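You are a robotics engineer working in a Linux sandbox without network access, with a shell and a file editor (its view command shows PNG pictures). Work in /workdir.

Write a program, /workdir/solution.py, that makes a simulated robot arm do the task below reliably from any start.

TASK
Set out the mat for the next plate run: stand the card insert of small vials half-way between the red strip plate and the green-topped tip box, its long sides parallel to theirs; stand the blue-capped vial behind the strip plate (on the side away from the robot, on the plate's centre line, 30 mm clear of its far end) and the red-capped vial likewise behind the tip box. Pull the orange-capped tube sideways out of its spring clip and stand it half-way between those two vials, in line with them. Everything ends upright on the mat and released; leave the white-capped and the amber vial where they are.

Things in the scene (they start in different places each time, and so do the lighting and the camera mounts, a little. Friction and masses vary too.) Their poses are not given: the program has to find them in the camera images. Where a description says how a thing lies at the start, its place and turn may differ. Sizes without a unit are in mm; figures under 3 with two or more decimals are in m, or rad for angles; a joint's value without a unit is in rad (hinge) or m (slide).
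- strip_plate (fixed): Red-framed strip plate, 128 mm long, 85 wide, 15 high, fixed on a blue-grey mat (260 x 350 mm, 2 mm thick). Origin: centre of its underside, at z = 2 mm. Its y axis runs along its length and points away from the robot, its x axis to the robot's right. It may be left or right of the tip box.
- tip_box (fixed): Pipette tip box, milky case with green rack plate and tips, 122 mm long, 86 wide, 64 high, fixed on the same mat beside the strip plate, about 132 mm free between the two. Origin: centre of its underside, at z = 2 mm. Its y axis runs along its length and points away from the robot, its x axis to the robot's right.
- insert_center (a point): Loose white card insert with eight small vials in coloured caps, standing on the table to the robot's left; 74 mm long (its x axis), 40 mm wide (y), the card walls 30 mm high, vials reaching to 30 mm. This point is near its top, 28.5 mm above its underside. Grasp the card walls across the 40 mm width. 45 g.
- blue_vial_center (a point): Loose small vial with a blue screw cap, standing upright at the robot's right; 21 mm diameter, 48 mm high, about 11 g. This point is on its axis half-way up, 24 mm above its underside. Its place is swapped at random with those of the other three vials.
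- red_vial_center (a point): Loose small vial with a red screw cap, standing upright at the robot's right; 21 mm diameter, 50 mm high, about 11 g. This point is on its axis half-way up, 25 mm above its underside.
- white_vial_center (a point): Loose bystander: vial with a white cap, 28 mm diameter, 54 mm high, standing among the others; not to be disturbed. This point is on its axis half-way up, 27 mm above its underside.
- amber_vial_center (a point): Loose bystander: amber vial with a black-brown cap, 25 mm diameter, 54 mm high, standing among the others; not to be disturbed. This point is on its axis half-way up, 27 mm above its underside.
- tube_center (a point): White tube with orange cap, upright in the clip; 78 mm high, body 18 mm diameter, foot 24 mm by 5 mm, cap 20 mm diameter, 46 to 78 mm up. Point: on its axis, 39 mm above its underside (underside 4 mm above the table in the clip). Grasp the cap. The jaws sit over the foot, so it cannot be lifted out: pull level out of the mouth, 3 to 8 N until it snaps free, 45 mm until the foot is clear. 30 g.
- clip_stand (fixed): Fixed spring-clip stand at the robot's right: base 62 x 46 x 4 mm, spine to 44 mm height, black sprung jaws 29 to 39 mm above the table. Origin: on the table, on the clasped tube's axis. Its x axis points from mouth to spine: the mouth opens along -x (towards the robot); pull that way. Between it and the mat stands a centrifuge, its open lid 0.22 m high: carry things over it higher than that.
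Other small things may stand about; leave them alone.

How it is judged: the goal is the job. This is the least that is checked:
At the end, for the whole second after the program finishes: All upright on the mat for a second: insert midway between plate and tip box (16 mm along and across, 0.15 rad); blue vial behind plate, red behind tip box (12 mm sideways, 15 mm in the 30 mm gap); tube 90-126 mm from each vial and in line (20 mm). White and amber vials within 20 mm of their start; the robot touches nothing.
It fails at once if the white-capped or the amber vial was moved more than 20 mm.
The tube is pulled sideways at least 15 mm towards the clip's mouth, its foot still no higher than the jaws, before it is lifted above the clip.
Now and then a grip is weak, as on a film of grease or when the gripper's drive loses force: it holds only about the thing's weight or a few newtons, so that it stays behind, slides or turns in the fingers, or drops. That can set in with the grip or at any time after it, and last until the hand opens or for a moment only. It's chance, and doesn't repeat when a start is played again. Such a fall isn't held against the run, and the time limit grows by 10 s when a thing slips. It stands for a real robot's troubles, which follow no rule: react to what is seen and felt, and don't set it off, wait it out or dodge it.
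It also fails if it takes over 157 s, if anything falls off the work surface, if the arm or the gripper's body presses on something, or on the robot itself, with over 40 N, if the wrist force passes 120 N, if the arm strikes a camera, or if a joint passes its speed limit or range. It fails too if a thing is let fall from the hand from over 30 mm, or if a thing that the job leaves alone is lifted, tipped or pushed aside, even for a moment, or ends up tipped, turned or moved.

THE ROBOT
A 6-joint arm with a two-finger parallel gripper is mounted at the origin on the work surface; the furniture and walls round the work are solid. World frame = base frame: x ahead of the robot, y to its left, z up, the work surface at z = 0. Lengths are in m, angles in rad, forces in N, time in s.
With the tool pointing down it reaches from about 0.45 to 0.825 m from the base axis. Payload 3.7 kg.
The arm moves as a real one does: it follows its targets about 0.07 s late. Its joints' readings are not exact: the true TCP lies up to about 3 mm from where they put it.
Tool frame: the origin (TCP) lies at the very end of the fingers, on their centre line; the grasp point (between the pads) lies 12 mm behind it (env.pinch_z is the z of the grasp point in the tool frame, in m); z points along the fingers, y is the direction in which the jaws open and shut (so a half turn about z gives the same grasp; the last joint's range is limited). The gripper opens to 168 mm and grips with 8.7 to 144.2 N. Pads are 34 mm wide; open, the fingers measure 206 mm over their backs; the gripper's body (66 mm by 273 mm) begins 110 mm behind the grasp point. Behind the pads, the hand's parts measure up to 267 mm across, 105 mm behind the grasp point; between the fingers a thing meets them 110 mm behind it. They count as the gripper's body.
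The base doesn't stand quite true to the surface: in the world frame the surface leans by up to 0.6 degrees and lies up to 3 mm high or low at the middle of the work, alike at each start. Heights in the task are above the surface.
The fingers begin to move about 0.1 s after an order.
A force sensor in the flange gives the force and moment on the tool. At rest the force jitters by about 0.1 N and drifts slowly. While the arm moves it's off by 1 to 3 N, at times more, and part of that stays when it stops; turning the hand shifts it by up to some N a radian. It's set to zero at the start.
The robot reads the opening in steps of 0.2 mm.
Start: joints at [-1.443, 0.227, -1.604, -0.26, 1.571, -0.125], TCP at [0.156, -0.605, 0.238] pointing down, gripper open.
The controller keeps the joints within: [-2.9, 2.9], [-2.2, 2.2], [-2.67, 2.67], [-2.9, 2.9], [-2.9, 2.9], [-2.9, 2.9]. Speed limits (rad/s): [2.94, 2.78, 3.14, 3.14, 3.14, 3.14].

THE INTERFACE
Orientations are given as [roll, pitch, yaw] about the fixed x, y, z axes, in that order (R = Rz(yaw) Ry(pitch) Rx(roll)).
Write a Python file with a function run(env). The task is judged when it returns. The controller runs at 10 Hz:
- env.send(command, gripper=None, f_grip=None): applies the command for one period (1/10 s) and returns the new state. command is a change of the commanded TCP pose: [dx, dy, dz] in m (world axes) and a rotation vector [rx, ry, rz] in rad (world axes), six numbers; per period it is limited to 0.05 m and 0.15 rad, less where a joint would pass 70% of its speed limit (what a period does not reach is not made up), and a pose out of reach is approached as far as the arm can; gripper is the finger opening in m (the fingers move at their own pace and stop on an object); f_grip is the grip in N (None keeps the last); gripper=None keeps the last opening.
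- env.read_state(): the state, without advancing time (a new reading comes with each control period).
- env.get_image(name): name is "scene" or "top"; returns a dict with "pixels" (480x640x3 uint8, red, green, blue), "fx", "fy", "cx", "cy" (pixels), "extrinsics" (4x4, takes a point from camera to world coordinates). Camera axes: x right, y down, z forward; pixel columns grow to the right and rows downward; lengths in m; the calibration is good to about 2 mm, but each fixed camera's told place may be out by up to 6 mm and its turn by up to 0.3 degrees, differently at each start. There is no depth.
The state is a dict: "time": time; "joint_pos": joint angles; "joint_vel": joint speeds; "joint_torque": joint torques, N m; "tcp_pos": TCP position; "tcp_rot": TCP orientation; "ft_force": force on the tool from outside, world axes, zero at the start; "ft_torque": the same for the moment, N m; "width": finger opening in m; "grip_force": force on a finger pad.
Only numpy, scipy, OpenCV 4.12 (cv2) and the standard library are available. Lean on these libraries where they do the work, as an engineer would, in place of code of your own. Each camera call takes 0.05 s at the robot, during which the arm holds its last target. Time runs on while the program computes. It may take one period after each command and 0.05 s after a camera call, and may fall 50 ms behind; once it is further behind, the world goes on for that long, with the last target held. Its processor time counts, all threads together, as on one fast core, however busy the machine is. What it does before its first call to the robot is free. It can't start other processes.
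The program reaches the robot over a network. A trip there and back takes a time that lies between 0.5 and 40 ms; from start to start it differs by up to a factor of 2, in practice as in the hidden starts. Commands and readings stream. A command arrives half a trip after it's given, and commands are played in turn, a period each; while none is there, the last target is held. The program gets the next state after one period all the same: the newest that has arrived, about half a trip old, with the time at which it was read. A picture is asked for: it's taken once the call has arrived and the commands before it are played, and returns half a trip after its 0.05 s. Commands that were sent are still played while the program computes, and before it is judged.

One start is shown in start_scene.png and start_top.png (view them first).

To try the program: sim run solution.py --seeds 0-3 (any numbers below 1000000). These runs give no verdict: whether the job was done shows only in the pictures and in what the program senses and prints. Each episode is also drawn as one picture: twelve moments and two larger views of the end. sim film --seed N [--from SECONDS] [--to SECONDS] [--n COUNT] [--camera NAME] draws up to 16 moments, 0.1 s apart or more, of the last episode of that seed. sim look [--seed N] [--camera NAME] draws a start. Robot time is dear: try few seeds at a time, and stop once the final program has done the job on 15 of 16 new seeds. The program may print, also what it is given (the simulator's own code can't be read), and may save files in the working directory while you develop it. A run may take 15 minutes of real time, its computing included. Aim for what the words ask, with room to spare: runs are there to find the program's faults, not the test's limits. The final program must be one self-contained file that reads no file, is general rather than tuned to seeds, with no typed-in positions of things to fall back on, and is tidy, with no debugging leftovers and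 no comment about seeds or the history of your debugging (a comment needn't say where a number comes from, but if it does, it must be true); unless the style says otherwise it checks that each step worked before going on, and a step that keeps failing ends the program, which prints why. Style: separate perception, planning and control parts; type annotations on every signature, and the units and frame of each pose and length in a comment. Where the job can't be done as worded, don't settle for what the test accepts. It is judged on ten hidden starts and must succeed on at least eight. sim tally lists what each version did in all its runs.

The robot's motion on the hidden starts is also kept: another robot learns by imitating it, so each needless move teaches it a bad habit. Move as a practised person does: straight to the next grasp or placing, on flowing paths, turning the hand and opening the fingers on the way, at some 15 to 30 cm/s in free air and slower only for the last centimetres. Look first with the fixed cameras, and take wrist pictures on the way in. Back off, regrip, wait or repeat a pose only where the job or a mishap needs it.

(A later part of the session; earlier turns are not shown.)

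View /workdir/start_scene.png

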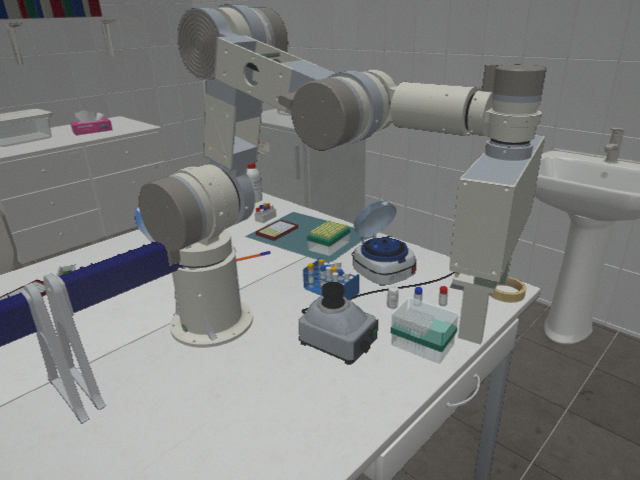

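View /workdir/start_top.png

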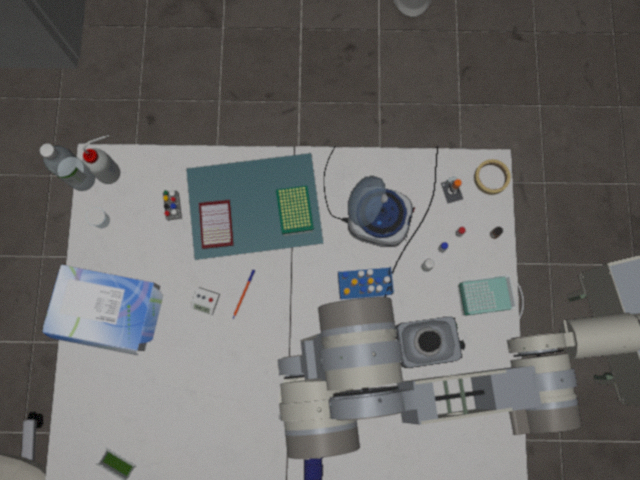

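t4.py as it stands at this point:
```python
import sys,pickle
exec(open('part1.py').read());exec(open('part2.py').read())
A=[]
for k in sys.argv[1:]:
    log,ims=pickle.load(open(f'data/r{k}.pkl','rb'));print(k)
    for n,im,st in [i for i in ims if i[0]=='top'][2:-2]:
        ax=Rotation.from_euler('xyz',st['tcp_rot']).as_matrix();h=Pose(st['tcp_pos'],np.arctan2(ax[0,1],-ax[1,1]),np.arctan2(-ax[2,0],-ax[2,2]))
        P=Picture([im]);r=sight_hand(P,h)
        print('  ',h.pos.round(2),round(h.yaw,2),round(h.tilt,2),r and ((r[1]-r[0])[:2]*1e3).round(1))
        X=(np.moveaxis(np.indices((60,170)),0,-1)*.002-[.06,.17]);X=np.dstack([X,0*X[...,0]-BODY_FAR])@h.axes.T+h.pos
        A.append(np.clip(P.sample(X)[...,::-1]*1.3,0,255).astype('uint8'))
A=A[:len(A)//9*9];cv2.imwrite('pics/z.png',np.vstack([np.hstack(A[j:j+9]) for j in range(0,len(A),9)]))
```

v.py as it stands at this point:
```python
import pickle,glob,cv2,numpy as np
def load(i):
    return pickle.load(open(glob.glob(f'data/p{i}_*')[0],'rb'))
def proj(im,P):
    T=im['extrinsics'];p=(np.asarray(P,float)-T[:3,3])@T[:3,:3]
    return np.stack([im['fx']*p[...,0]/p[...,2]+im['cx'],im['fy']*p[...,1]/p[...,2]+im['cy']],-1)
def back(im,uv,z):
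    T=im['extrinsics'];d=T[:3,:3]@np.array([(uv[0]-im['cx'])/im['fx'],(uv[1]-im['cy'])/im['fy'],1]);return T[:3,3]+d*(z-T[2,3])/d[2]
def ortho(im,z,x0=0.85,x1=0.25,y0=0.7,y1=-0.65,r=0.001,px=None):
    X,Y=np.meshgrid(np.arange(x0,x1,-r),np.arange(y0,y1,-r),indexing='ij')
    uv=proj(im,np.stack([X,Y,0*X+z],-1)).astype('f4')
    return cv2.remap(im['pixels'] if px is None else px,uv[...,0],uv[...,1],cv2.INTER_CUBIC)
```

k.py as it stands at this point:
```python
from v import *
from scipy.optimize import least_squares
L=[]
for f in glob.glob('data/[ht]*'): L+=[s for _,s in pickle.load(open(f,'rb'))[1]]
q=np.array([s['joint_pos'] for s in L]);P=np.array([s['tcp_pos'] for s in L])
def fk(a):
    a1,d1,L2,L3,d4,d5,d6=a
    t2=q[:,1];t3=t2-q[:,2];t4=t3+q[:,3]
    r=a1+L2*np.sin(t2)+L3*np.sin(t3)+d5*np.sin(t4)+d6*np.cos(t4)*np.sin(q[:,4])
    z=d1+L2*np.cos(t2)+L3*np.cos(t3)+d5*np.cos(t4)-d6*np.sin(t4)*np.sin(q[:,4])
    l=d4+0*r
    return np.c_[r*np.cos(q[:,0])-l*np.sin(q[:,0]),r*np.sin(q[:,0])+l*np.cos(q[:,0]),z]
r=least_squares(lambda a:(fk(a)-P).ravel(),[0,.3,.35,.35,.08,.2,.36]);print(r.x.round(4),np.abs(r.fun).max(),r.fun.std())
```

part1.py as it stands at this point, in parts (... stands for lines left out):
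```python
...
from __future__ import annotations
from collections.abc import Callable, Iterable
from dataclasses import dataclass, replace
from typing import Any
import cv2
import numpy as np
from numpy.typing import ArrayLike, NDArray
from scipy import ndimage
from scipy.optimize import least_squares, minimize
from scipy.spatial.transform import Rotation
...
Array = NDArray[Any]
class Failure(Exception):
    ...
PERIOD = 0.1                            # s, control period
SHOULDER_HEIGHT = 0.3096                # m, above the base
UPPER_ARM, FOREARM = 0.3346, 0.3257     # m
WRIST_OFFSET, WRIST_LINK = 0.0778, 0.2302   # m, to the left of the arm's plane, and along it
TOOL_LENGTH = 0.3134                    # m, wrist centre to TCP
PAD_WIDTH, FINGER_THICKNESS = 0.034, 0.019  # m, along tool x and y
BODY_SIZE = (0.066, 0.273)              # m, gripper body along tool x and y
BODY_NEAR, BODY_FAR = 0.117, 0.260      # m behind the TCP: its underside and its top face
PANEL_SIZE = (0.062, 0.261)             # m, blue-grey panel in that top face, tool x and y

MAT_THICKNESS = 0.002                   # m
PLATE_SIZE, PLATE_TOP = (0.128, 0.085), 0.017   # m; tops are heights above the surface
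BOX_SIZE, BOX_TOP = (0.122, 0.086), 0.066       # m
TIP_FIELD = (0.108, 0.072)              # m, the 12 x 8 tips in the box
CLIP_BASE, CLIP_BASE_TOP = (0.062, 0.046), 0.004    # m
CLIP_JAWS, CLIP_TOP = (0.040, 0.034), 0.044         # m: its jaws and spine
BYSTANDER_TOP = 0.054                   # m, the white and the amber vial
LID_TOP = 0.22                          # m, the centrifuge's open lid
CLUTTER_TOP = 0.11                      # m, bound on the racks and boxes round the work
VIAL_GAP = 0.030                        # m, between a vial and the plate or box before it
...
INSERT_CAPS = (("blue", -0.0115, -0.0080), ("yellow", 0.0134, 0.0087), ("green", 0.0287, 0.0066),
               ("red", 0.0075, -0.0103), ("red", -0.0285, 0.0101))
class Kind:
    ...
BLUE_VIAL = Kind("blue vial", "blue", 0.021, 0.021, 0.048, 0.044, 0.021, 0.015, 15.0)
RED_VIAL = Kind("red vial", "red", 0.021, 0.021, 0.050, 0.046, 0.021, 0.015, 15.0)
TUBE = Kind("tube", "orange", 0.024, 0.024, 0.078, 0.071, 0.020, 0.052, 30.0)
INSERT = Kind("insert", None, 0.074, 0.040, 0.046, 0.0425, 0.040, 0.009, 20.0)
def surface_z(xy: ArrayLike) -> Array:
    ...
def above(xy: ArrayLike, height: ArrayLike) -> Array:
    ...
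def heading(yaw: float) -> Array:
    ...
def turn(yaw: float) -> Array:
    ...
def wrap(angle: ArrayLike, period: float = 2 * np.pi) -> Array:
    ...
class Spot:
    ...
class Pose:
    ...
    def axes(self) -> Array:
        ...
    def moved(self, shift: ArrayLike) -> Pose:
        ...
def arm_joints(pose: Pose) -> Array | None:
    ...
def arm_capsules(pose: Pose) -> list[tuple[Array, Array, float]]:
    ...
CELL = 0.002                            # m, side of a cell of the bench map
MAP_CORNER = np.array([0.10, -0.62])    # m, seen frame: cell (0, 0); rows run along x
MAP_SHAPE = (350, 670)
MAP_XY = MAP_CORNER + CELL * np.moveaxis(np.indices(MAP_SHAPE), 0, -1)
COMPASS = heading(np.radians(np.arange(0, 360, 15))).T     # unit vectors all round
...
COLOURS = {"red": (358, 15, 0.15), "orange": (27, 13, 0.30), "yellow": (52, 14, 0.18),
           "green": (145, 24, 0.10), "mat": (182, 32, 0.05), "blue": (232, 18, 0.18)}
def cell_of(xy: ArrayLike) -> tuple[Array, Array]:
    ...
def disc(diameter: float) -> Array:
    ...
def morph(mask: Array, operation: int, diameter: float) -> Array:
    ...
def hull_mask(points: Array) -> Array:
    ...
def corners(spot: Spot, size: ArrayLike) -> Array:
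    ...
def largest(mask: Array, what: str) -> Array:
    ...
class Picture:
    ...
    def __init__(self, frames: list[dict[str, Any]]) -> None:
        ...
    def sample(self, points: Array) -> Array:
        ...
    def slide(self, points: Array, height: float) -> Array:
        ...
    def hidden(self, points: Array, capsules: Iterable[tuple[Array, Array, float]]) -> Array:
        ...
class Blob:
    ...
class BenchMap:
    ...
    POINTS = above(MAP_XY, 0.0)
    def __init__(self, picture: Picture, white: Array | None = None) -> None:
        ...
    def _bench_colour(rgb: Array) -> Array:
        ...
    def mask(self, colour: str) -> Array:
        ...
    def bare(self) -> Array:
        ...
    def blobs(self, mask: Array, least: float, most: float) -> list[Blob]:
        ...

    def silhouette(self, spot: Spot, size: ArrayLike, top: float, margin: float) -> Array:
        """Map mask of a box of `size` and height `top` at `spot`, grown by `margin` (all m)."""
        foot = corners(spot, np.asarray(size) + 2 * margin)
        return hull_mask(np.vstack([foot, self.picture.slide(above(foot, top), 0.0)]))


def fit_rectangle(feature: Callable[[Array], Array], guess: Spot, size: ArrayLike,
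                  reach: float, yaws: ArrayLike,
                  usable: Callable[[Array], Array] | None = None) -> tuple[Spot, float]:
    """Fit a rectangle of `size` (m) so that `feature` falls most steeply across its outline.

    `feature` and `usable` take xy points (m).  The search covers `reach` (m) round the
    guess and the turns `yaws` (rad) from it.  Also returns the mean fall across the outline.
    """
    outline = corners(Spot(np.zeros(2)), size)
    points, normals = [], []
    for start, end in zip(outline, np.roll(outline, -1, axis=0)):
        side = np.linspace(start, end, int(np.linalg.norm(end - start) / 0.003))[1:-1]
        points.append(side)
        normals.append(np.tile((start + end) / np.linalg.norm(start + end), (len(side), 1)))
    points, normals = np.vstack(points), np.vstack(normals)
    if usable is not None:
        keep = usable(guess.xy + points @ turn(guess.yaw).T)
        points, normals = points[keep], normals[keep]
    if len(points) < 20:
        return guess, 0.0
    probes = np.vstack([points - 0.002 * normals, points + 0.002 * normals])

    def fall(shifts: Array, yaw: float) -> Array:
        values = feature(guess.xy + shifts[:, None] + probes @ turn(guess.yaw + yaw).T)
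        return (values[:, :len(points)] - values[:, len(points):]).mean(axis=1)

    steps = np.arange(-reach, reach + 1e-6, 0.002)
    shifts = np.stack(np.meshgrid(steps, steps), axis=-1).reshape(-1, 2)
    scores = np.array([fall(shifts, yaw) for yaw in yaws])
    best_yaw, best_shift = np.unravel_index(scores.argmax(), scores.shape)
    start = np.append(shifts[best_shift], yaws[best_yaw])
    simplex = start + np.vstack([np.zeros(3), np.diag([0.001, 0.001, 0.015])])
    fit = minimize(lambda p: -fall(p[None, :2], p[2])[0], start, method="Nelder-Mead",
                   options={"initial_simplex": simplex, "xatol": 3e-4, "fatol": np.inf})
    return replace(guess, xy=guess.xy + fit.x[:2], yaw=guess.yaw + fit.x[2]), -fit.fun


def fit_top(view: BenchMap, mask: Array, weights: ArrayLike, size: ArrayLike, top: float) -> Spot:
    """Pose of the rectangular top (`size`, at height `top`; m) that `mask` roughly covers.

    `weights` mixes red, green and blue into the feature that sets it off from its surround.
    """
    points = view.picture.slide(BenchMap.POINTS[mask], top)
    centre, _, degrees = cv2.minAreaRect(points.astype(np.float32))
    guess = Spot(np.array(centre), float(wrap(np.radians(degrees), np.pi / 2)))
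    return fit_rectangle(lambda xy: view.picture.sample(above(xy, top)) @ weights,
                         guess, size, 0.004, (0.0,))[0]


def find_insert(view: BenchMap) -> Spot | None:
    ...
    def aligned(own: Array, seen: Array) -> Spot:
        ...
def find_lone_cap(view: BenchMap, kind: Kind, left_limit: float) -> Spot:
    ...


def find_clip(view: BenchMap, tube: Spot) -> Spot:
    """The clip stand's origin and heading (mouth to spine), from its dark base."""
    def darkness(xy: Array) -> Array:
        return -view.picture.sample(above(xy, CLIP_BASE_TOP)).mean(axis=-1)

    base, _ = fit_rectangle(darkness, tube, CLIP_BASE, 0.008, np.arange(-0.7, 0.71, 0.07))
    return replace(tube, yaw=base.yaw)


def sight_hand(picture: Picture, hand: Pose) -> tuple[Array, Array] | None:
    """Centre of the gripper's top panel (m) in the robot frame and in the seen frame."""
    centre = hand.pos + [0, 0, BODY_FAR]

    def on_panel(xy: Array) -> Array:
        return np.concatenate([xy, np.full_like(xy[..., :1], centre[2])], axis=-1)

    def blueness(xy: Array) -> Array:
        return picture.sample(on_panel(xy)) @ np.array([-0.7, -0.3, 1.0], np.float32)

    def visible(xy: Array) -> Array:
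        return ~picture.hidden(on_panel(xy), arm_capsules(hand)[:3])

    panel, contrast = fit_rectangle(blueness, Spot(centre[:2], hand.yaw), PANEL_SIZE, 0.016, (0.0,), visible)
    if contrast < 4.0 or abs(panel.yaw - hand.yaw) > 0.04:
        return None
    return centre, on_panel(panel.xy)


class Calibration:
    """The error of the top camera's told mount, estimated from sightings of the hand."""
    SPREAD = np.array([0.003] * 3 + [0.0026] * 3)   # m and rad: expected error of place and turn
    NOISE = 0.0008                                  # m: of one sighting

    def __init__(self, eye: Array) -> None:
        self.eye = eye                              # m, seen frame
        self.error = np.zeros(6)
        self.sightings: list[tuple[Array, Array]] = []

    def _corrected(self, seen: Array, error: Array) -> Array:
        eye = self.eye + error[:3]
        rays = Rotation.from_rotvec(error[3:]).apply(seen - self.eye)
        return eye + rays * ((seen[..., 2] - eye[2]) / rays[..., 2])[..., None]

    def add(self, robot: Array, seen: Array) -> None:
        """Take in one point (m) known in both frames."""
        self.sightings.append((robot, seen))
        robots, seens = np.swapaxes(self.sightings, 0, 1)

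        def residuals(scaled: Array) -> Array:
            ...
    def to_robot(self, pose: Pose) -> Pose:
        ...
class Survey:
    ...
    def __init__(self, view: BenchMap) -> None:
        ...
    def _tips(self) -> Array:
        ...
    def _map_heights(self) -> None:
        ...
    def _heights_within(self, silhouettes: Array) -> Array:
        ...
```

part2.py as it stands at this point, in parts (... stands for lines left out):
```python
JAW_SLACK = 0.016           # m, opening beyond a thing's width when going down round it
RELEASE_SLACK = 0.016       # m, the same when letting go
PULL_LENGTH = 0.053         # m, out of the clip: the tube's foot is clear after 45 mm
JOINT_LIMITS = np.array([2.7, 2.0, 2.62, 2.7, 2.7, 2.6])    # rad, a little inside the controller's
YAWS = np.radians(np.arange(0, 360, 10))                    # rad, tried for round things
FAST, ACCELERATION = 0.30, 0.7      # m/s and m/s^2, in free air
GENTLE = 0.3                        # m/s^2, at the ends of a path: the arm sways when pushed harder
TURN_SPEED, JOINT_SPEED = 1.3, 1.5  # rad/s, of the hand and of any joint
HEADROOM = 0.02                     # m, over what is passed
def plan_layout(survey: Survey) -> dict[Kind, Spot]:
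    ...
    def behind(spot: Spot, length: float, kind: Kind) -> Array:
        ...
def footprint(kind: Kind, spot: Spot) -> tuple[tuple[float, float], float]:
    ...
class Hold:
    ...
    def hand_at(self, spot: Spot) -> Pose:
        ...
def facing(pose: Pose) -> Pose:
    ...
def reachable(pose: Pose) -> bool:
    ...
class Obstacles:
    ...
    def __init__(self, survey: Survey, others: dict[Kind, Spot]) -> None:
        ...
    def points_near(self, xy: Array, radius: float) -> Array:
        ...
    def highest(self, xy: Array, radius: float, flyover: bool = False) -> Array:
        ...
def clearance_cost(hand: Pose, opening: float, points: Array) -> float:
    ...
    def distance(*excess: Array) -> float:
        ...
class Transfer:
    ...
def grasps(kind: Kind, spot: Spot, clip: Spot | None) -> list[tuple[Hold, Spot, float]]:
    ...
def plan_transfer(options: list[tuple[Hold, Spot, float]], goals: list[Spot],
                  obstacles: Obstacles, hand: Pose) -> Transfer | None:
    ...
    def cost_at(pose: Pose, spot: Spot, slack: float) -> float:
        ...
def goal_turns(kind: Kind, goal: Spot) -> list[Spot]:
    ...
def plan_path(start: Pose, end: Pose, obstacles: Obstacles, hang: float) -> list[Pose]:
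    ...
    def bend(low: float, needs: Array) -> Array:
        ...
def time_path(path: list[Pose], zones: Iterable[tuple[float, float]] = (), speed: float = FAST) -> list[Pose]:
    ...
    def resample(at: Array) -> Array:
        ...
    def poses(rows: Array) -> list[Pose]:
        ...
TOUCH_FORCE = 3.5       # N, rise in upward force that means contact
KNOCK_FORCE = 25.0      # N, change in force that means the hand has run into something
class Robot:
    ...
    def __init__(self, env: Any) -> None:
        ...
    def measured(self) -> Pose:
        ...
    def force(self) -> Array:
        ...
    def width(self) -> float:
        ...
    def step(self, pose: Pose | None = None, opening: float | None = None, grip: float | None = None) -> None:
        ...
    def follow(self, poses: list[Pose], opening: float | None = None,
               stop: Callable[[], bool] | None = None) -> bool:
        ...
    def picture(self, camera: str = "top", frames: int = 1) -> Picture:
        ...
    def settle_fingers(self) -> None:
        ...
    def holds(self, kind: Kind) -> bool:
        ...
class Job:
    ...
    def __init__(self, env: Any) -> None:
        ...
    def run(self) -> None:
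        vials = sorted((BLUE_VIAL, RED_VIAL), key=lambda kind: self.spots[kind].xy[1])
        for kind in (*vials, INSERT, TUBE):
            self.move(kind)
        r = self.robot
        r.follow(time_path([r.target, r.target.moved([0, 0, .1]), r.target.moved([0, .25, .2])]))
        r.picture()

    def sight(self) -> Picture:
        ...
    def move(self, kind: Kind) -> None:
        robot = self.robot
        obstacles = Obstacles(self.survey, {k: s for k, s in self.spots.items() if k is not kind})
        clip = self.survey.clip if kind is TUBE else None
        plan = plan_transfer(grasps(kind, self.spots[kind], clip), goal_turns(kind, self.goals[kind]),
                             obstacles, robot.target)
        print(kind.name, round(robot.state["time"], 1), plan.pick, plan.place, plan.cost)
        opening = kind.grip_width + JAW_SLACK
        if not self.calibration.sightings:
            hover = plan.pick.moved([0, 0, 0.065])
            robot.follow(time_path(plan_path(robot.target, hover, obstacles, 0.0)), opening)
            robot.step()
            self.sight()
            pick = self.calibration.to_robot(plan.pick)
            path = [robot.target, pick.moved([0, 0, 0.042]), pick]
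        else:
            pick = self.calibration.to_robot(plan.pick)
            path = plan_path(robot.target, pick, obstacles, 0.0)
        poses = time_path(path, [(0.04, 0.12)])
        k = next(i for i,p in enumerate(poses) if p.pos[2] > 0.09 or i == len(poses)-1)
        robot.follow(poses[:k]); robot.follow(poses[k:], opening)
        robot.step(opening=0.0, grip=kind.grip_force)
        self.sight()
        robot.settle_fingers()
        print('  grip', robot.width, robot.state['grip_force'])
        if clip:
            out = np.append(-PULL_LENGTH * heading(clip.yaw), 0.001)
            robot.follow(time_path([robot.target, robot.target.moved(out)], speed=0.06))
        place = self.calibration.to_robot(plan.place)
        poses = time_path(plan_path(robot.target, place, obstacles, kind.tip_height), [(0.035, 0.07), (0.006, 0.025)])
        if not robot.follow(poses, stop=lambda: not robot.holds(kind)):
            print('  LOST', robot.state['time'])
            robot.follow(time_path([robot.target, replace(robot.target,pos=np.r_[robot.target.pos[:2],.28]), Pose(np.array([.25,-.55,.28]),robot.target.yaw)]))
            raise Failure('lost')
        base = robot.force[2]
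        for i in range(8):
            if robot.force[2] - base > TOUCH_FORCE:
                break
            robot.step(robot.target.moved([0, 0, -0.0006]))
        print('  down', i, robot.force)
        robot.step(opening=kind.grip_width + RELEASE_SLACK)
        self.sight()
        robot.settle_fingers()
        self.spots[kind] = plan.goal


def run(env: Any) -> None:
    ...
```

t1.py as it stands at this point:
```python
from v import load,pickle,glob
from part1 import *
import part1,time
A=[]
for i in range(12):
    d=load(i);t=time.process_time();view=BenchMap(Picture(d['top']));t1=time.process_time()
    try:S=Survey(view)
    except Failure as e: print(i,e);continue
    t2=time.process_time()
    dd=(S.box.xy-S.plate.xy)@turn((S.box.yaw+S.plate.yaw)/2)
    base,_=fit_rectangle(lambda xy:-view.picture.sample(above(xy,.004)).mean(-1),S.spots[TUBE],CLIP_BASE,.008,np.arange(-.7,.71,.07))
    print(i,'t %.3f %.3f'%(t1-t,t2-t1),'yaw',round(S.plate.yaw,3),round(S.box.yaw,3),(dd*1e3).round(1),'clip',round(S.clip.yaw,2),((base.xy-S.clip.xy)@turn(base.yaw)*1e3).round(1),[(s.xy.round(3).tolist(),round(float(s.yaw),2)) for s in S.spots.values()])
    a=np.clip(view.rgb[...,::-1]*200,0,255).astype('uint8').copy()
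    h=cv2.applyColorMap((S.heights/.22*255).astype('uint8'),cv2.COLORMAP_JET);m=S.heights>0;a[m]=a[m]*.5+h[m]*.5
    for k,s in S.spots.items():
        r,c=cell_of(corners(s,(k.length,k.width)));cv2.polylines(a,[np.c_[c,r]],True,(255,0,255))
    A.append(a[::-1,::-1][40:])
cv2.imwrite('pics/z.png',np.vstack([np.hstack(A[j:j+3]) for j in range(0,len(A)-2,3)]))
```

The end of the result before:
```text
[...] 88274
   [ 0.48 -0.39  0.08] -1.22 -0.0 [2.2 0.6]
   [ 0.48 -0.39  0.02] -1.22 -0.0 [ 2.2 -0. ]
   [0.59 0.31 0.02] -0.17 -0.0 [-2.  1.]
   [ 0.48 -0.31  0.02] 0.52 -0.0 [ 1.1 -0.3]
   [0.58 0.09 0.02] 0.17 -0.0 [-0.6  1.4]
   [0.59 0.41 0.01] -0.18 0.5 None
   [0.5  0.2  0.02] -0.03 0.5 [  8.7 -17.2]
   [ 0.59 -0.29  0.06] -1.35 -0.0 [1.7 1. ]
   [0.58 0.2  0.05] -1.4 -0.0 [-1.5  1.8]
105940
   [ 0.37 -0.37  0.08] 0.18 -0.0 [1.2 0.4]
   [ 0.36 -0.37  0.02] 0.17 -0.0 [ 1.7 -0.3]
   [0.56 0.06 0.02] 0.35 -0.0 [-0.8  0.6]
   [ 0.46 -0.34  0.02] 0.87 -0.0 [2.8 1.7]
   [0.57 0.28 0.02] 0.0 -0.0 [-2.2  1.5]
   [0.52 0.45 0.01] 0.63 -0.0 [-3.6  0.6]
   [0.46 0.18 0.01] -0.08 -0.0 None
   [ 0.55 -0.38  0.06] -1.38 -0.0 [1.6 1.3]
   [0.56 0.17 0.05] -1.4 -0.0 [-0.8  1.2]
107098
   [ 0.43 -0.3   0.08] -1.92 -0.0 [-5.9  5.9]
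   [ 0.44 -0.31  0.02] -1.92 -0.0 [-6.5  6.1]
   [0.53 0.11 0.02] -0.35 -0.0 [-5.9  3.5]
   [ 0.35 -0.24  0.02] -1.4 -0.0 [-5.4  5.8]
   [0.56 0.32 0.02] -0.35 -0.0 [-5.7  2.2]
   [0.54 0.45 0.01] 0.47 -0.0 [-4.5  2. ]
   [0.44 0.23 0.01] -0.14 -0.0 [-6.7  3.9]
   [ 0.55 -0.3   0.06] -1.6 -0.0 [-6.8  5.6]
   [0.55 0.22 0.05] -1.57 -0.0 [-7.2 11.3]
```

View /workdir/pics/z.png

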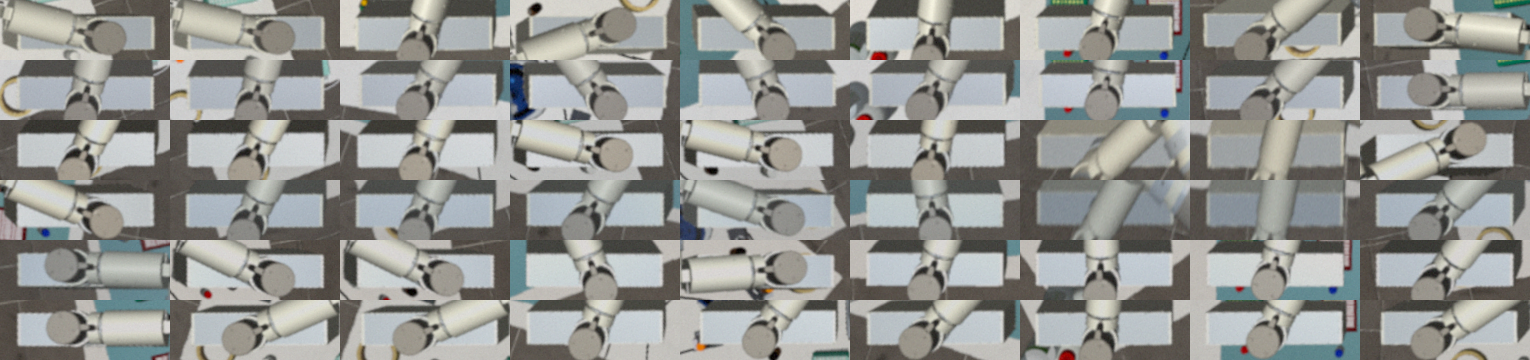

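```bash
cd /workdir; python3 - <<'E'
s=open('part1.py').read()
a=s.index('def fit_rectangle');b=s.index('def fit_top')
s=s[:a]+'''def rectangle_edges(size: ArrayLike) -> Array:
    """Points (m) round a centred rectangle of `size` (m) and their outward normals: n x 2 x 2."""
    outline = corners(Spot(np.zeros(2)), size)
    return np.array([(point, unit(start + end))
                     for start, end in zip(outline, np.roll(outline, -1, axis=0))
                     for point in np.linspace(start, end, int(np.linalg.norm(end - start) / 0.003))[1:-1]])


def fit_edges(feature: Callable[[Array], Array], edges: Array, guess: Spot, reach: float,
              turns: ArrayLike | None = None) -> tuple[Spot, Array]:
    """Place an outline where `feature` (of xy points, m) falls most steeply across its `edges`.

    The search covers `reach` (m) round `guess` and starts from the best of `turns` (rad);
    without them the yaw is kept.  Also returns the fall at each point of the outline.
    """
    probes = np.vstack([edges[:, 0] - 0.002 * edges[:, 1], edges[:, 0] + 0.002 * edges[:, 1]])

    def falls(shifts: Array, yaw: float = 0.0) -> Array:
        values = feature(guess.xy + shifts[:, None] + probes @ turn(guess.yaw + yaw).T)
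        return np.maximum(values[:, :len(edges)] - values[:, len(edges):], 0)

    steps = np.arange(-reach, reach + 1e-6, 0.002)
    shifts = np.stack(np.meshgrid(steps, steps), axis=-1).reshape(-1, 2)
    starts = [()] if turns is None else [(yaw,) for yaw in turns]
    scores = np.array([falls(shifts, *yaw).sum(axis=1) for yaw in starts])
    best_turn, best_shift = np.unravel_index(scores.argmax(), scores.shape)
    start = np.append(shifts[best_shift], starts[best_turn])
    simplex = np.vstack([start, start + np.diag([0.001, 0.001, 0.015][:len(start)])])
    fit = minimize(lambda p: -falls(p[None, :2], *p[2:]).sum(), start, method="Nelder-Mead",
                   options={"initial_simplex": simplex, "xatol": 2e-4, "fatol": np.inf}).x
    return replace(guess, xy=guess.xy + fit[:2], yaw=guess.yaw + fit[2:].sum()), falls(fit[None, :2], *fit[2:])[0]


'''+s[b:]
s=s.replace('''fit_rectangle(lambda xy: view.picture.sample(above(xy, top)) @ weights,
                         guess, size, 0.004, (0.0,))[0]''','''fit_edges(lambda xy: view.picture.sample(above(xy, top)) @ weights,
                     rectangle_edges(size), guess, 0.004, (0.0,))[0]''')
s=s.replace("fit_rectangle(darkness, tube, CLIP_BASE, 0.008, np.arange(-0.7, 0.71, 0.07))","fit_edges(darkness, rectangle_edges(CLIP_BASE), tube, 0.004, np.arange(-0.7, 0.71, 0.07))")
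a=s.index('def sight_hand');b=s.index('class Calibration')
s=s[:a]+'''def sight_hand(picture: Picture, hand: Pose) -> tuple[Array, Array] | None:
    """Centre (m) of the gripper's top face in the robot frame and in the seen frame.

    The face is lighter than what borders it, and the side walls are darker than the bench.
    None if the hand leans or its edges do not show well enough.
    """
    if abs(hand.tilt) > 0.02:
        return None
    face = Spot(hand.pos[:2], hand.yaw)
    level = hand.pos[2] + BODY_FAR

    def at_level(xy: Array) -> Array:
        return np.concatenate([xy, np.full_like(xy[..., :1], level)], axis=-1)

    edges = list(rectangle_edges(BODY_SIZE))
    nadir = (picture.eye[:2] - face.xy) @ turn(face.yaw)
    tops = corners(Spot(np.zeros(2)), BODY_SIZE)
    for side in (-1, 1):
        sideways = [side * (nadir[0] * y - nadir[1] * x) / np.hypot(*(nadir - (x, y))) for x, y in tops]
        corner = tops[np.argmax(sideways)]
        inward = turn(-side * np.pi / 2) @ unit(nadir - corner)
        for depth in np.linspace(0.03, 0.11, 12):
            edges.append((corner + (nadir - corner) * depth / (picture.eye[2] - level + depth), inward))
    edges = np.array(edges)
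    edges = edges[~picture.hidden(at_level(face.xy + edges[:, 0] @ turn(face.yaw).T), arm_capsules(hand)[:3])]
    if len(edges) < 20:
        return None
    seen, falls = fit_edges(lambda xy: picture.sample(at_level(xy)) @ np.full(3, 1 / 3, np.float32),
                            edges, face, 0.016)
    firmness = np.linalg.eigvalsh((edges[:, 1].T * falls) @ edges[:, 1])[0]     # grey levels
    if DEBUG: print('      firm', round(firmness), end='')
    return (at_level(face.xy), at_level(seen.xy)) if firmness > 200 else None


'''+s[b:]
s=s.replace("def wrap(",'''def unit(vector: Array) -> Array:
    """`vector` scaled to length one."""
    return vector / np.linalg.norm(vector)


def wrap(''')
s=s.replace("PANEL_SIZE = (0.062, 0.261)             # m, blue-grey panel in that top face, tool x and y\n","DEBUG=True\n")
open('part1.py','w').write(s)
E
python3 t4.py 91371 106639 80375 88274 105940 107098 105409 105201
```

```text
91371
      firm 1491   [ 0.35 -0.38  0.08] 0.35 -0.0 [4.7 0.5]
      firm 1341   [ 0.35 -0.38  0.02] 0.35 -0.0 [4.8 0.5]
      firm 2017   [0.56 0.25 0.01] 0.0 -0.0 [5.8 3. ]
      firm 1519   [ 0.47 -0.29  0.02] 1.22 -0.0 [6.2 1.4]
      firm 2359   [0.53 0.03 0.02] 0.7 -0.0 [5.2 2.1]
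      firm 2819   [0.56 0.42 0.01] 0.4 -0.0 [5.6 3.3]
      firm 1433   [0.44 0.16 0.01] -0.15 -0.0 [5.1 2.2]
      firm 2242   [ 0.57 -0.36  0.06] -1.53 -0.0 [6.2 1.9]
      firm 1196   [0.55 0.14 0.05] -1.57 -0.0 [6.5 1.9]
106639
      firm 2568   [ 0.37 -0.41  0.08] -1.22 -0.0 [ 1.6 -4.8]
      firm 2393   [ 0.37 -0.41  0.02] -1.22 -0.0 [ 1.4 -4.9]
      firm 1648   [0.53 0.28 0.02] -0.17 -0.0 [-1.3 -4.1]
      firm 2356   [ 0.4  -0.3   0.02] -0.18 -0.0 [ 1.3 -4.4]
      firm 2175   [0.54 0.06 0.02] 0.35 -0.0 [-0.6 -3.6]
      firm 2193   [0.5  0.39 0.01] 0.06 -0.0 [-1.5 -4.3]
      firm 1670   [0.44 0.16 0.01] 0.02 -0.0 [-0.8 -4. ]
      firm 2661   [ 0.54 -0.34  0.06] -1.43 -0.0 [ 2.  -3.5]
      firm 1105   [0.54 0.17 0.06] -1.4 -0.0 [ 0.2 -3.3]
80375
      firm 3227   [ 0.49 -0.36  0.08] -1.22 -0.0 [-1.7  1.6]
      firm 3126   [ 0.49 -0.36  0.02] -1.22 -0.0 [-1.6  1.5]
      firm 2936   [0.56 0.1  0.02] -0.35 -0.0 [-1.1 -0.2]
      firm 1928   [ 0.33 -0.35  0.08] 0.35 -0.0 [-1.9  1. ]
      firm 1863   [ 0.33 -0.35  0.02] 0.35 -0.0 [-1.7  0.9]
      firm 2038   [0.58 0.31 0.02] 0.17 -0.0 [-0.7 -1.2]
   [0.55 0.44 0.01] -0.48 0.5 None
   [0.48 0.22 0.02] -0.09 0.5 None
      firm 2275   [ 0.55 -0.31  0.06] 1.36 -0.0 [-1.4  0.4]
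      firm 2321   [0.57 0.21 0.05] 1.4 -0.0 [-0.3 -1.2]
88274
      firm 2504   [ 0.48 -0.39  0.08] -1.22 -0.0 [1.6 0.8]
      firm 2783   [ 0.48 -0.39  0.02] -1.22 -0.0 [1.7 0.5]
      firm 2969   [0.59 0.31 0.02] -0.17 -0.0 [-2.9  0.9]
      firm 1019   [ 0.48 -0.31  0.02] 0.52 -0.0 [ 1.3 -0.2]
      firm 2349   [0.58 0.09 0.02] 0.17 -0.0 [-1.6  1.1]
   [0.59 0.41 0.01] -0.18 0.5 None
   [0.5  0.2  0.02] -0.03 0.5 None
      firm 2565   [ 0.59 -0.29  0.06] -1.35 -0.0 [1.5 1.7]
      firm 1107   [0.58 0.2  0.05] -1.4 -0.0 [-1.3  1.7]
105940
      firm 2765   [ 0.37 -0.37  0.08] 0.18 -0.0 [0.7 0.5]
      firm 2612   [ 0.36 -0.37  0.02] 0.17 -0.0 [1.  0.4]
      firm 2396   [0.56 0.06 0.02] 0.35 -0.0 [-2.   1.4]
      firm 807   [ 0.46 -0.34  0.02] 0.87 -0.0 [ 1.4 -0.3]
      firm 2905   [0.57 0.28 0.02] 0.0 -0.0 [-3.2  1.3]
      firm 2947   [0.52 0.45 0.01] 0.63 -0.0 [-3.5  0.4]
      firm 1538   [0.46 0.18 0.01] -0.08 -0.0 [-2.4  0.7]
      firm 3255   [ 0.55 -0.38  0.06] -1.38 -0.0 [1. 2.]
      firm 1353   [0.56 0.17 0.05] -1.4 -0.0 [-0.8  2.3]
107098
      firm 1828   [ 0.43 -0.3   0.08] -1.92 -0.0 [-5.8  5.7]
      firm 1186   [ 0.44 -0.31  0.02] -1.92 -0.0 [-5.9  5.5]
      firm 2422   [0.53 0.11 0.02] -0.35 -0.0 [-5.8  3.5]
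      firm 1940   [ 0.35 -0.24  0.02] -1.4 -0.0 [-5.4  5.8]
      firm 2759   [0.56 0.32 0.02] -0.35 -0.0 [-5.5  2.3]
      firm 2454   [0.54 0.45 0.01] 0.47 -0.0 [-4.9  1.7]
      firm 2079   [0.44 0.23 0.01] -0.14 -0.0 [-5.2  3. ]
      firm 2770   [ 0.55 -0.3   0.06] -1.6 -0.0 [-6.7  5.7]
      firm 1518   [0.55 0.22 0.05] -1.57 -0.0 [-5.5  3. ]
105409
      firm 2647   [ 0.48 -0.32  0.08] -1.22 -0.0 [3.2 0.2]
      firm 2659   [ 0.48 -0.32  0.02] -1.22 -0.0 [3.2 0.4]
      firm 2578   [0.58 0.25 0.02] -0.35 -0.0 [4.1 0.2]
      firm 1841   [ 0.33 -0.31  0.02] 0.17 -0.0 [2.3 0.3]
      firm 2069   [0.55 0.04 0.02] 0.35 -0.0 [2.9 0.2]
      firm 2745   [0.5  0.49 0.01] 0.23 -0.0 [4.4 0.5]
      firm 1222   [0.46 0.16 0.01] -0.16 -0.0 [3.8 0.3]
      firm 2731   [ 0.56 -0.37  0.06] -1.37 -0.0 [3.1 0.1]
      firm 1158   [0.56 0.14 0.06] -1.4 -0.0 [ 4.9 -0.2]
105201
      firm 2692   [ 0.39 -0.39  0.08] -1.22 -0.0 [-3.9  9.6]
      firm 1925   [ 0.39 -0.4   0.02] -1.22 -0.0 [-4.1  9.8]
      firm 1533   [0.54 0.29 0.02] 0.0 -0.0 [-5.9  6.9]
      firm 2508   [ 0.32 -0.3   0.02] -0.0 -0.0 [-4.5  8.9]
      firm 1615   [0.57 0.07 0.02] 0.17 -0.0 [-5.8  8.4]
      firm 2389   [0.52 0.4  0.01] 0.07 -0.0 [-5.2  7.6]
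      firm 1576   [0.45 0.17 0.01] 0.13 -0.0 [-5.3  8.4]
      firm 2443   [ 0.56 -0.35  0.06] 1.57 -0.0 [-4.8  9. ]
      firm 1254   [0.55 0.18 0.06] 1.57 -0.0 [-5.2  6.8]
```

```bash
cd /workdir; sed -i '/DEBUG/d; s/firmness > 200/firmness > 400/' part1.py; python3 - <<'E'
s=open('part2.py').read()
s=s.replace("        if not robot.follow(poses, stop","""        rng=np.random.default_rng(int(self.survey.view.picture.eye[0]*1e6)+len(kind.name))
        k=int(len(poses)*rng.choice([.12,.2,.55,.65,.75]));robot.follow(poses[:k]);robot.follow(poses[k:k+3],kind.grip_width+.004);print('drop',robot.target.pos)
        robot.follow(time_path([robot.target,replace(robot.target,pos=np.r_[robot.target.pos[:2],.28])]));self.spots[kind]=plan.goal
        return
        if not robot.follow(poses, stop""")
s=s.replace("r.target.moved([0, 0, .1]), r.target.moved([0, .25, .2])]))\n        r.picture()","Pose(np.array([.5,-.4,.3]),-.5),Pose(np.array([.1,-.6,.35]),-1.3)]))\n        r.picture(frames=2)")
open('dev.py','w').write(open('part1.py').read()+s+open('harness.py').read().replace("data/r","data/d"))
E
sim run dev.py --seeds 8-11 | grep -E 'drop|key|seed|Err|Stop'; python3 -c "
from v import *
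A=[]
for f in glob.glob('data/d*'):
    log,ims=pickle.load(open(f,'rb'));A.append(np.hstack([cv2.resize(ims[-2][1]['pixels'][120:330,90:560],None,fx=2.2,fy=2.2,interpolation=cv2.INTER_CUBIC),cv2.resize(ims[-1][1]['pixels'][170:380,200:560],None,fx=2.2,fy=2.2,interpolation=cv2.INTER_CUBIC)]));print(f)
cv2.imwrite('pics/z.png',cv2.convertScaleAbs(np.vstack(A)[...,::-1],alpha=1.25))"
```

View /workdir/pics/z.png

```text
seed 8: ran (33.03 s, 0.17 s of it while the program computed)
    drop [ 0.45767353 -0.33589738  0.12066061]
    drop [0.54322346 0.2958089  0.06820485]
    drop [0.44286959 0.18532492 0.10486896]
    drop [ 0.48593924 -0.37136929  0.16279108]
    key 80651
seed 9: ran (33.33 s, 0.47 s of it while the program computed)
    drop [ 0.43803364 -0.35770243  0.21936878]
    drop [ 0.36400398 -0.41710298  0.09443313]
    drop [0.5982553  0.39331331 0.06323758]
    drop [0.55830625 0.06830858 0.25880208]
    key 77209
seed 10: ran (39.83 s, 0.16 s of it while the program computed)
    drop [0.56450627 0.03793949 0.05821426]
    drop [ 0.38695464 -0.27772204  0.12279593]
    drop [0.5286623  0.45073916 0.11628795]
    drop [0.57510005 0.14313233 0.09531263]
    key 94315
seed 11: ran (37.64 s, 0.37 s of it while the program computed)
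    drop [ 0.50830538 -0.38579322  0.21854408]
    drop [ 0.33901271 -0.26336805  0.09273511]
    drop [0.44077107 0.19195626 0.03070758]
    drop [0.54793068 0.17495052 0.09470073]
    key 82736
seed 8 drawn, picture: /workdir/pics/film_29_8.png
seed 9 drawn, picture: /workdir/pics/film_29_9.png
seed 10 drawn, picture: /workdir/pics/film_29_10.png
seed 11 drawn, picture: /workdir/pics/film_29_11.png
data/d77209.pkl
data/d82736.pkl
data/d80651.pkl
data/d94315.pkl
```

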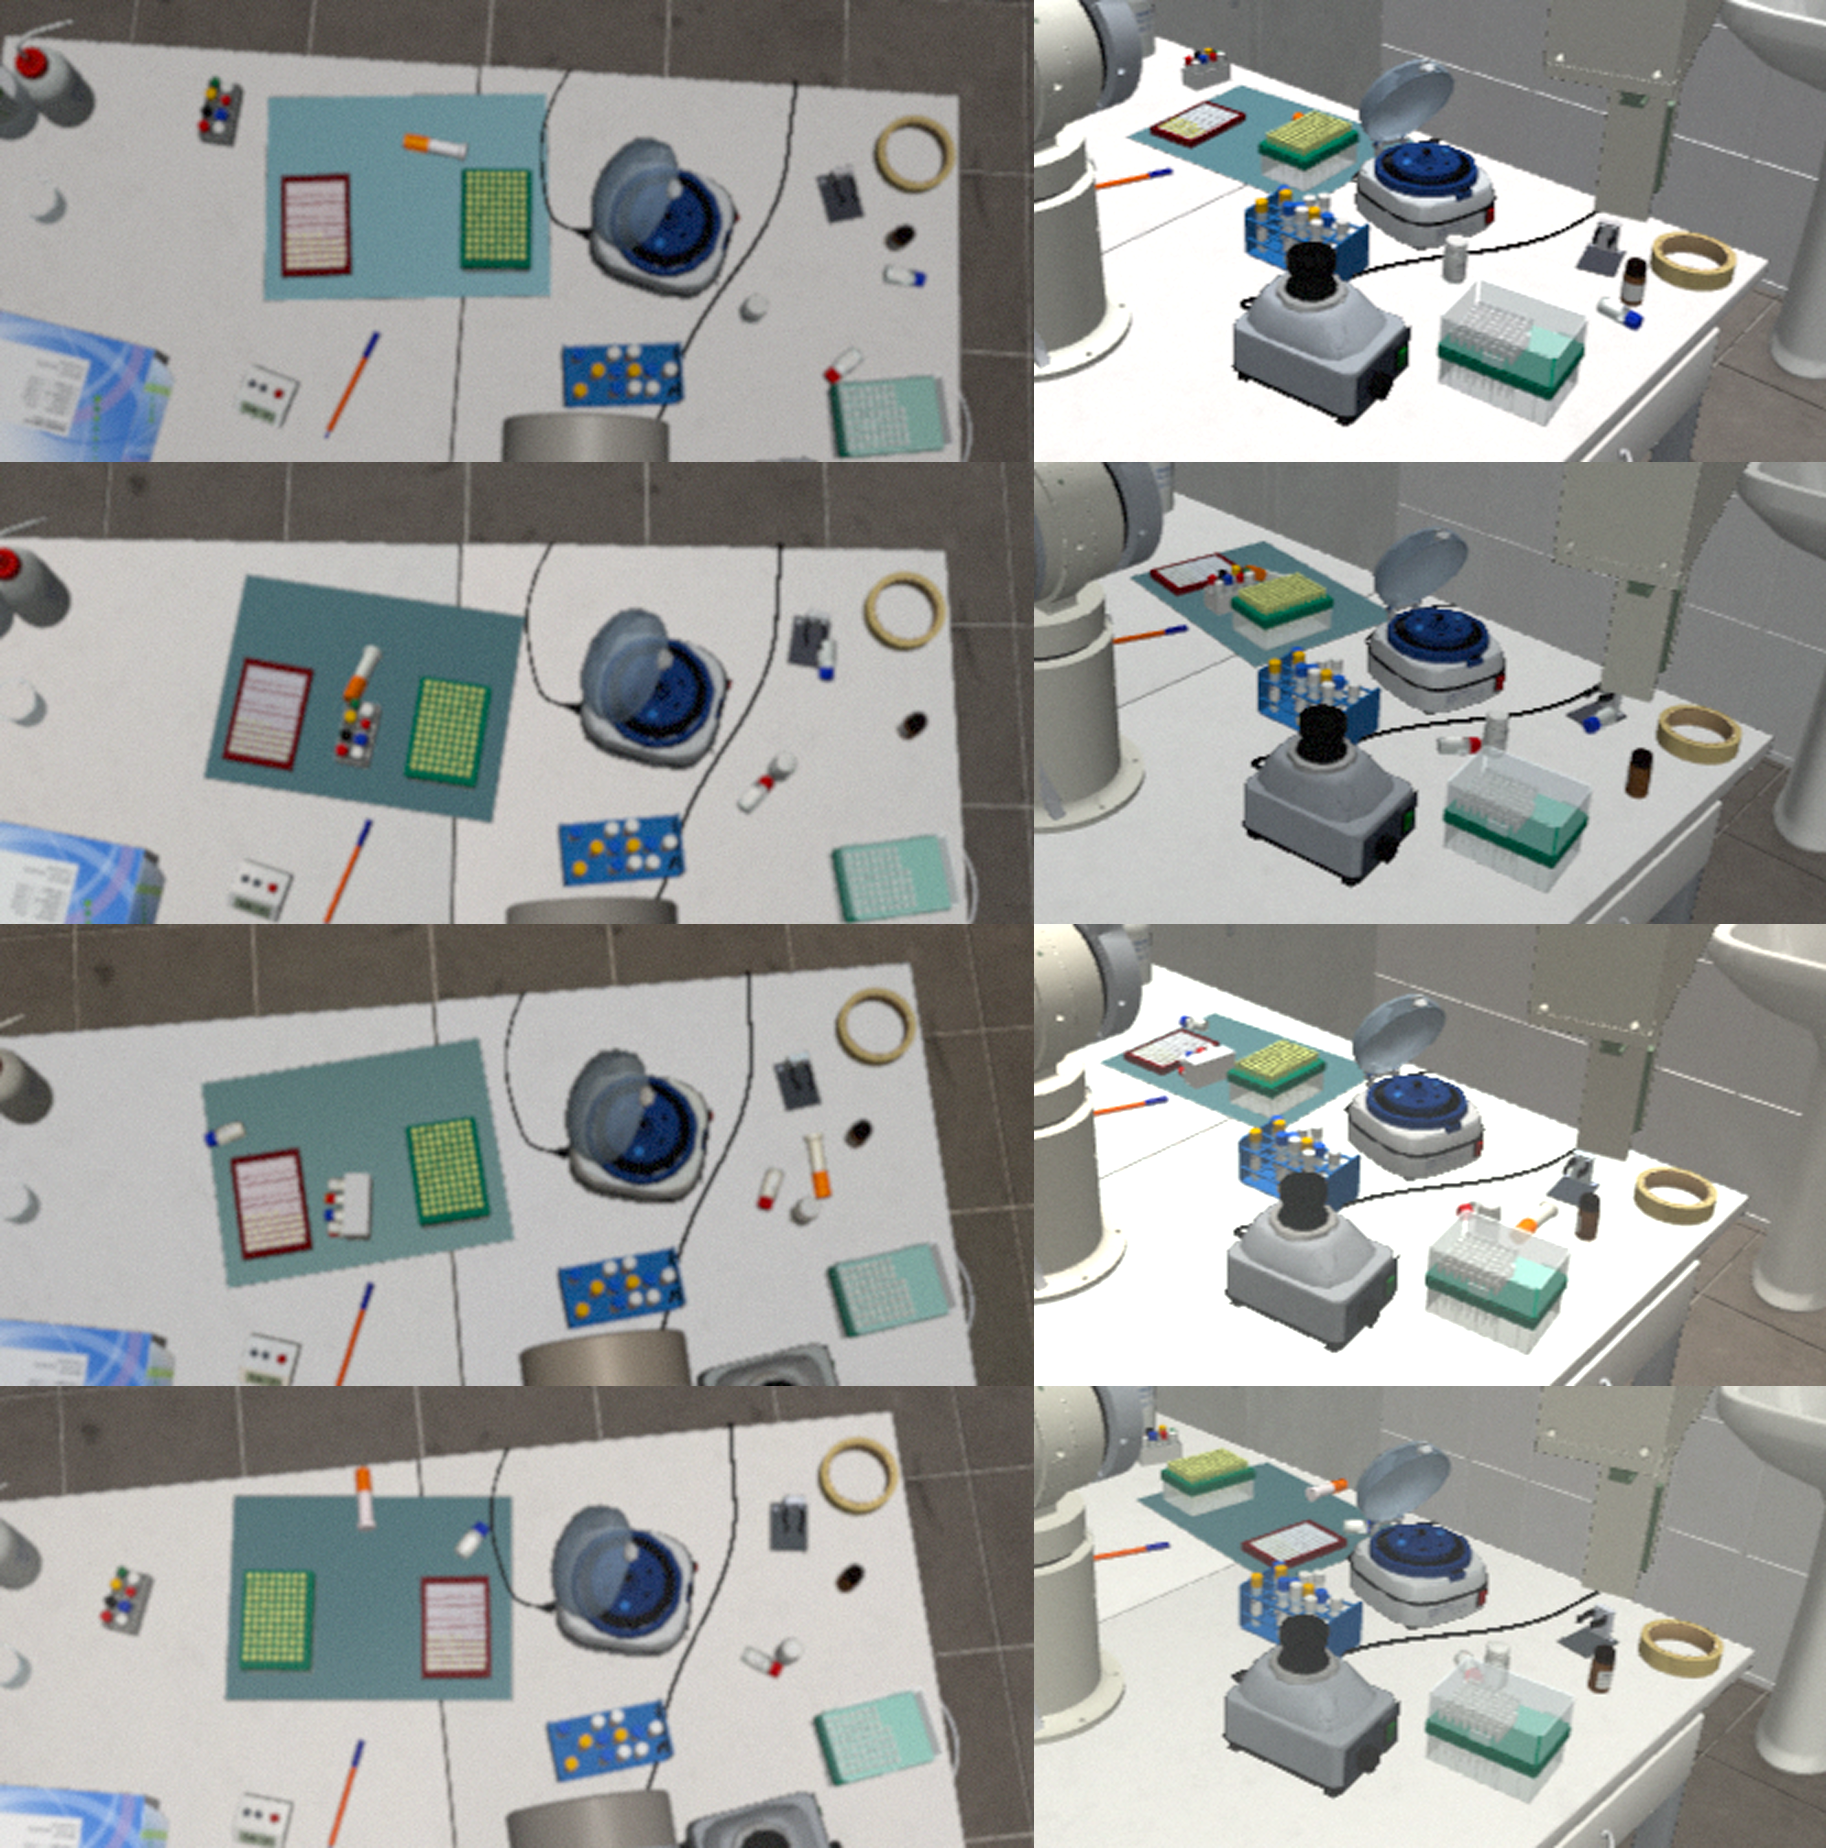

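```bash
cd /workdir; cat > k.py <<'E'
from v import *
from scipy.optimize import least_squares
L=[]
for f in glob.glob('data/r*'): L+=[s for *_,s in pickle.load(open(f,'rb'))[0]]
q=np.array([s['joint_pos'] for s in L]);P=np.array([s['tcp_pos'] for s in L])
def fk(a):
    d1,L2,L3,d4,d5,d6=a
    t2=q[:,1];t3=t2-q[:,2];t4=t3+q[:,3]
    r=L2*np.sin(t2)+L3*np.sin(t3)+d5*np.sin(t4)+d6*np.cos(t4)*np.sin(q[:,4])
    z=d1+L2*np.cos(t2)+L3*np.cos(t3)+d5*np.cos(t4)-d6*np.sin(t4)*np.sin(q[:,4])
    l=d4+sg*d6*np.cos(q[:,4])
    return np.c_[r*np.cos(q[:,0])-l*np.sin(q[:,0]),r*np.sin(q[:,0])+l*np.cos(q[:,0]),z]
for sg in(1,-1):
  r=least_squares(lambda a:(fk(a)-P).ravel(),[.3,.35,.35,.08,.2,.36]);print(sg,r.x.round(4),np.abs(r.fun).max(),r.fun.std())
exec(open('part1.py').read())
s=max(L,key=lambda s:abs(s['joint_pos'][4]-1.57));ax=Rotation.from_euler('xyz',s['tcp_rot']).as_matrix()
print(s['joint_pos'],arm_joints(Pose(s['tcp_pos'],np.arctan2(ax[0,1],-ax[1,1]),np.arctan2(-ax[2,0],-ax[2,2]))))
E
python3 k.py
```

```text
1 [0.1688 0.3159 0.3209 0.0823 0.2357 0.1568] 0.1424493678717122 0.015507989990615251
-1 [0.3096 0.3346 0.3257 0.078  0.2302 0.3134] 4.996003610813204e-16 1.0885548697378435e-16
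[ 0.39569675  0.92133626 -1.11987247 -0.13613992  1.94705057  0.8128176 ] [ 0.39603088  0.92165036 -1.11923708 -0.13570009  1.19464649  0.81323691]
```

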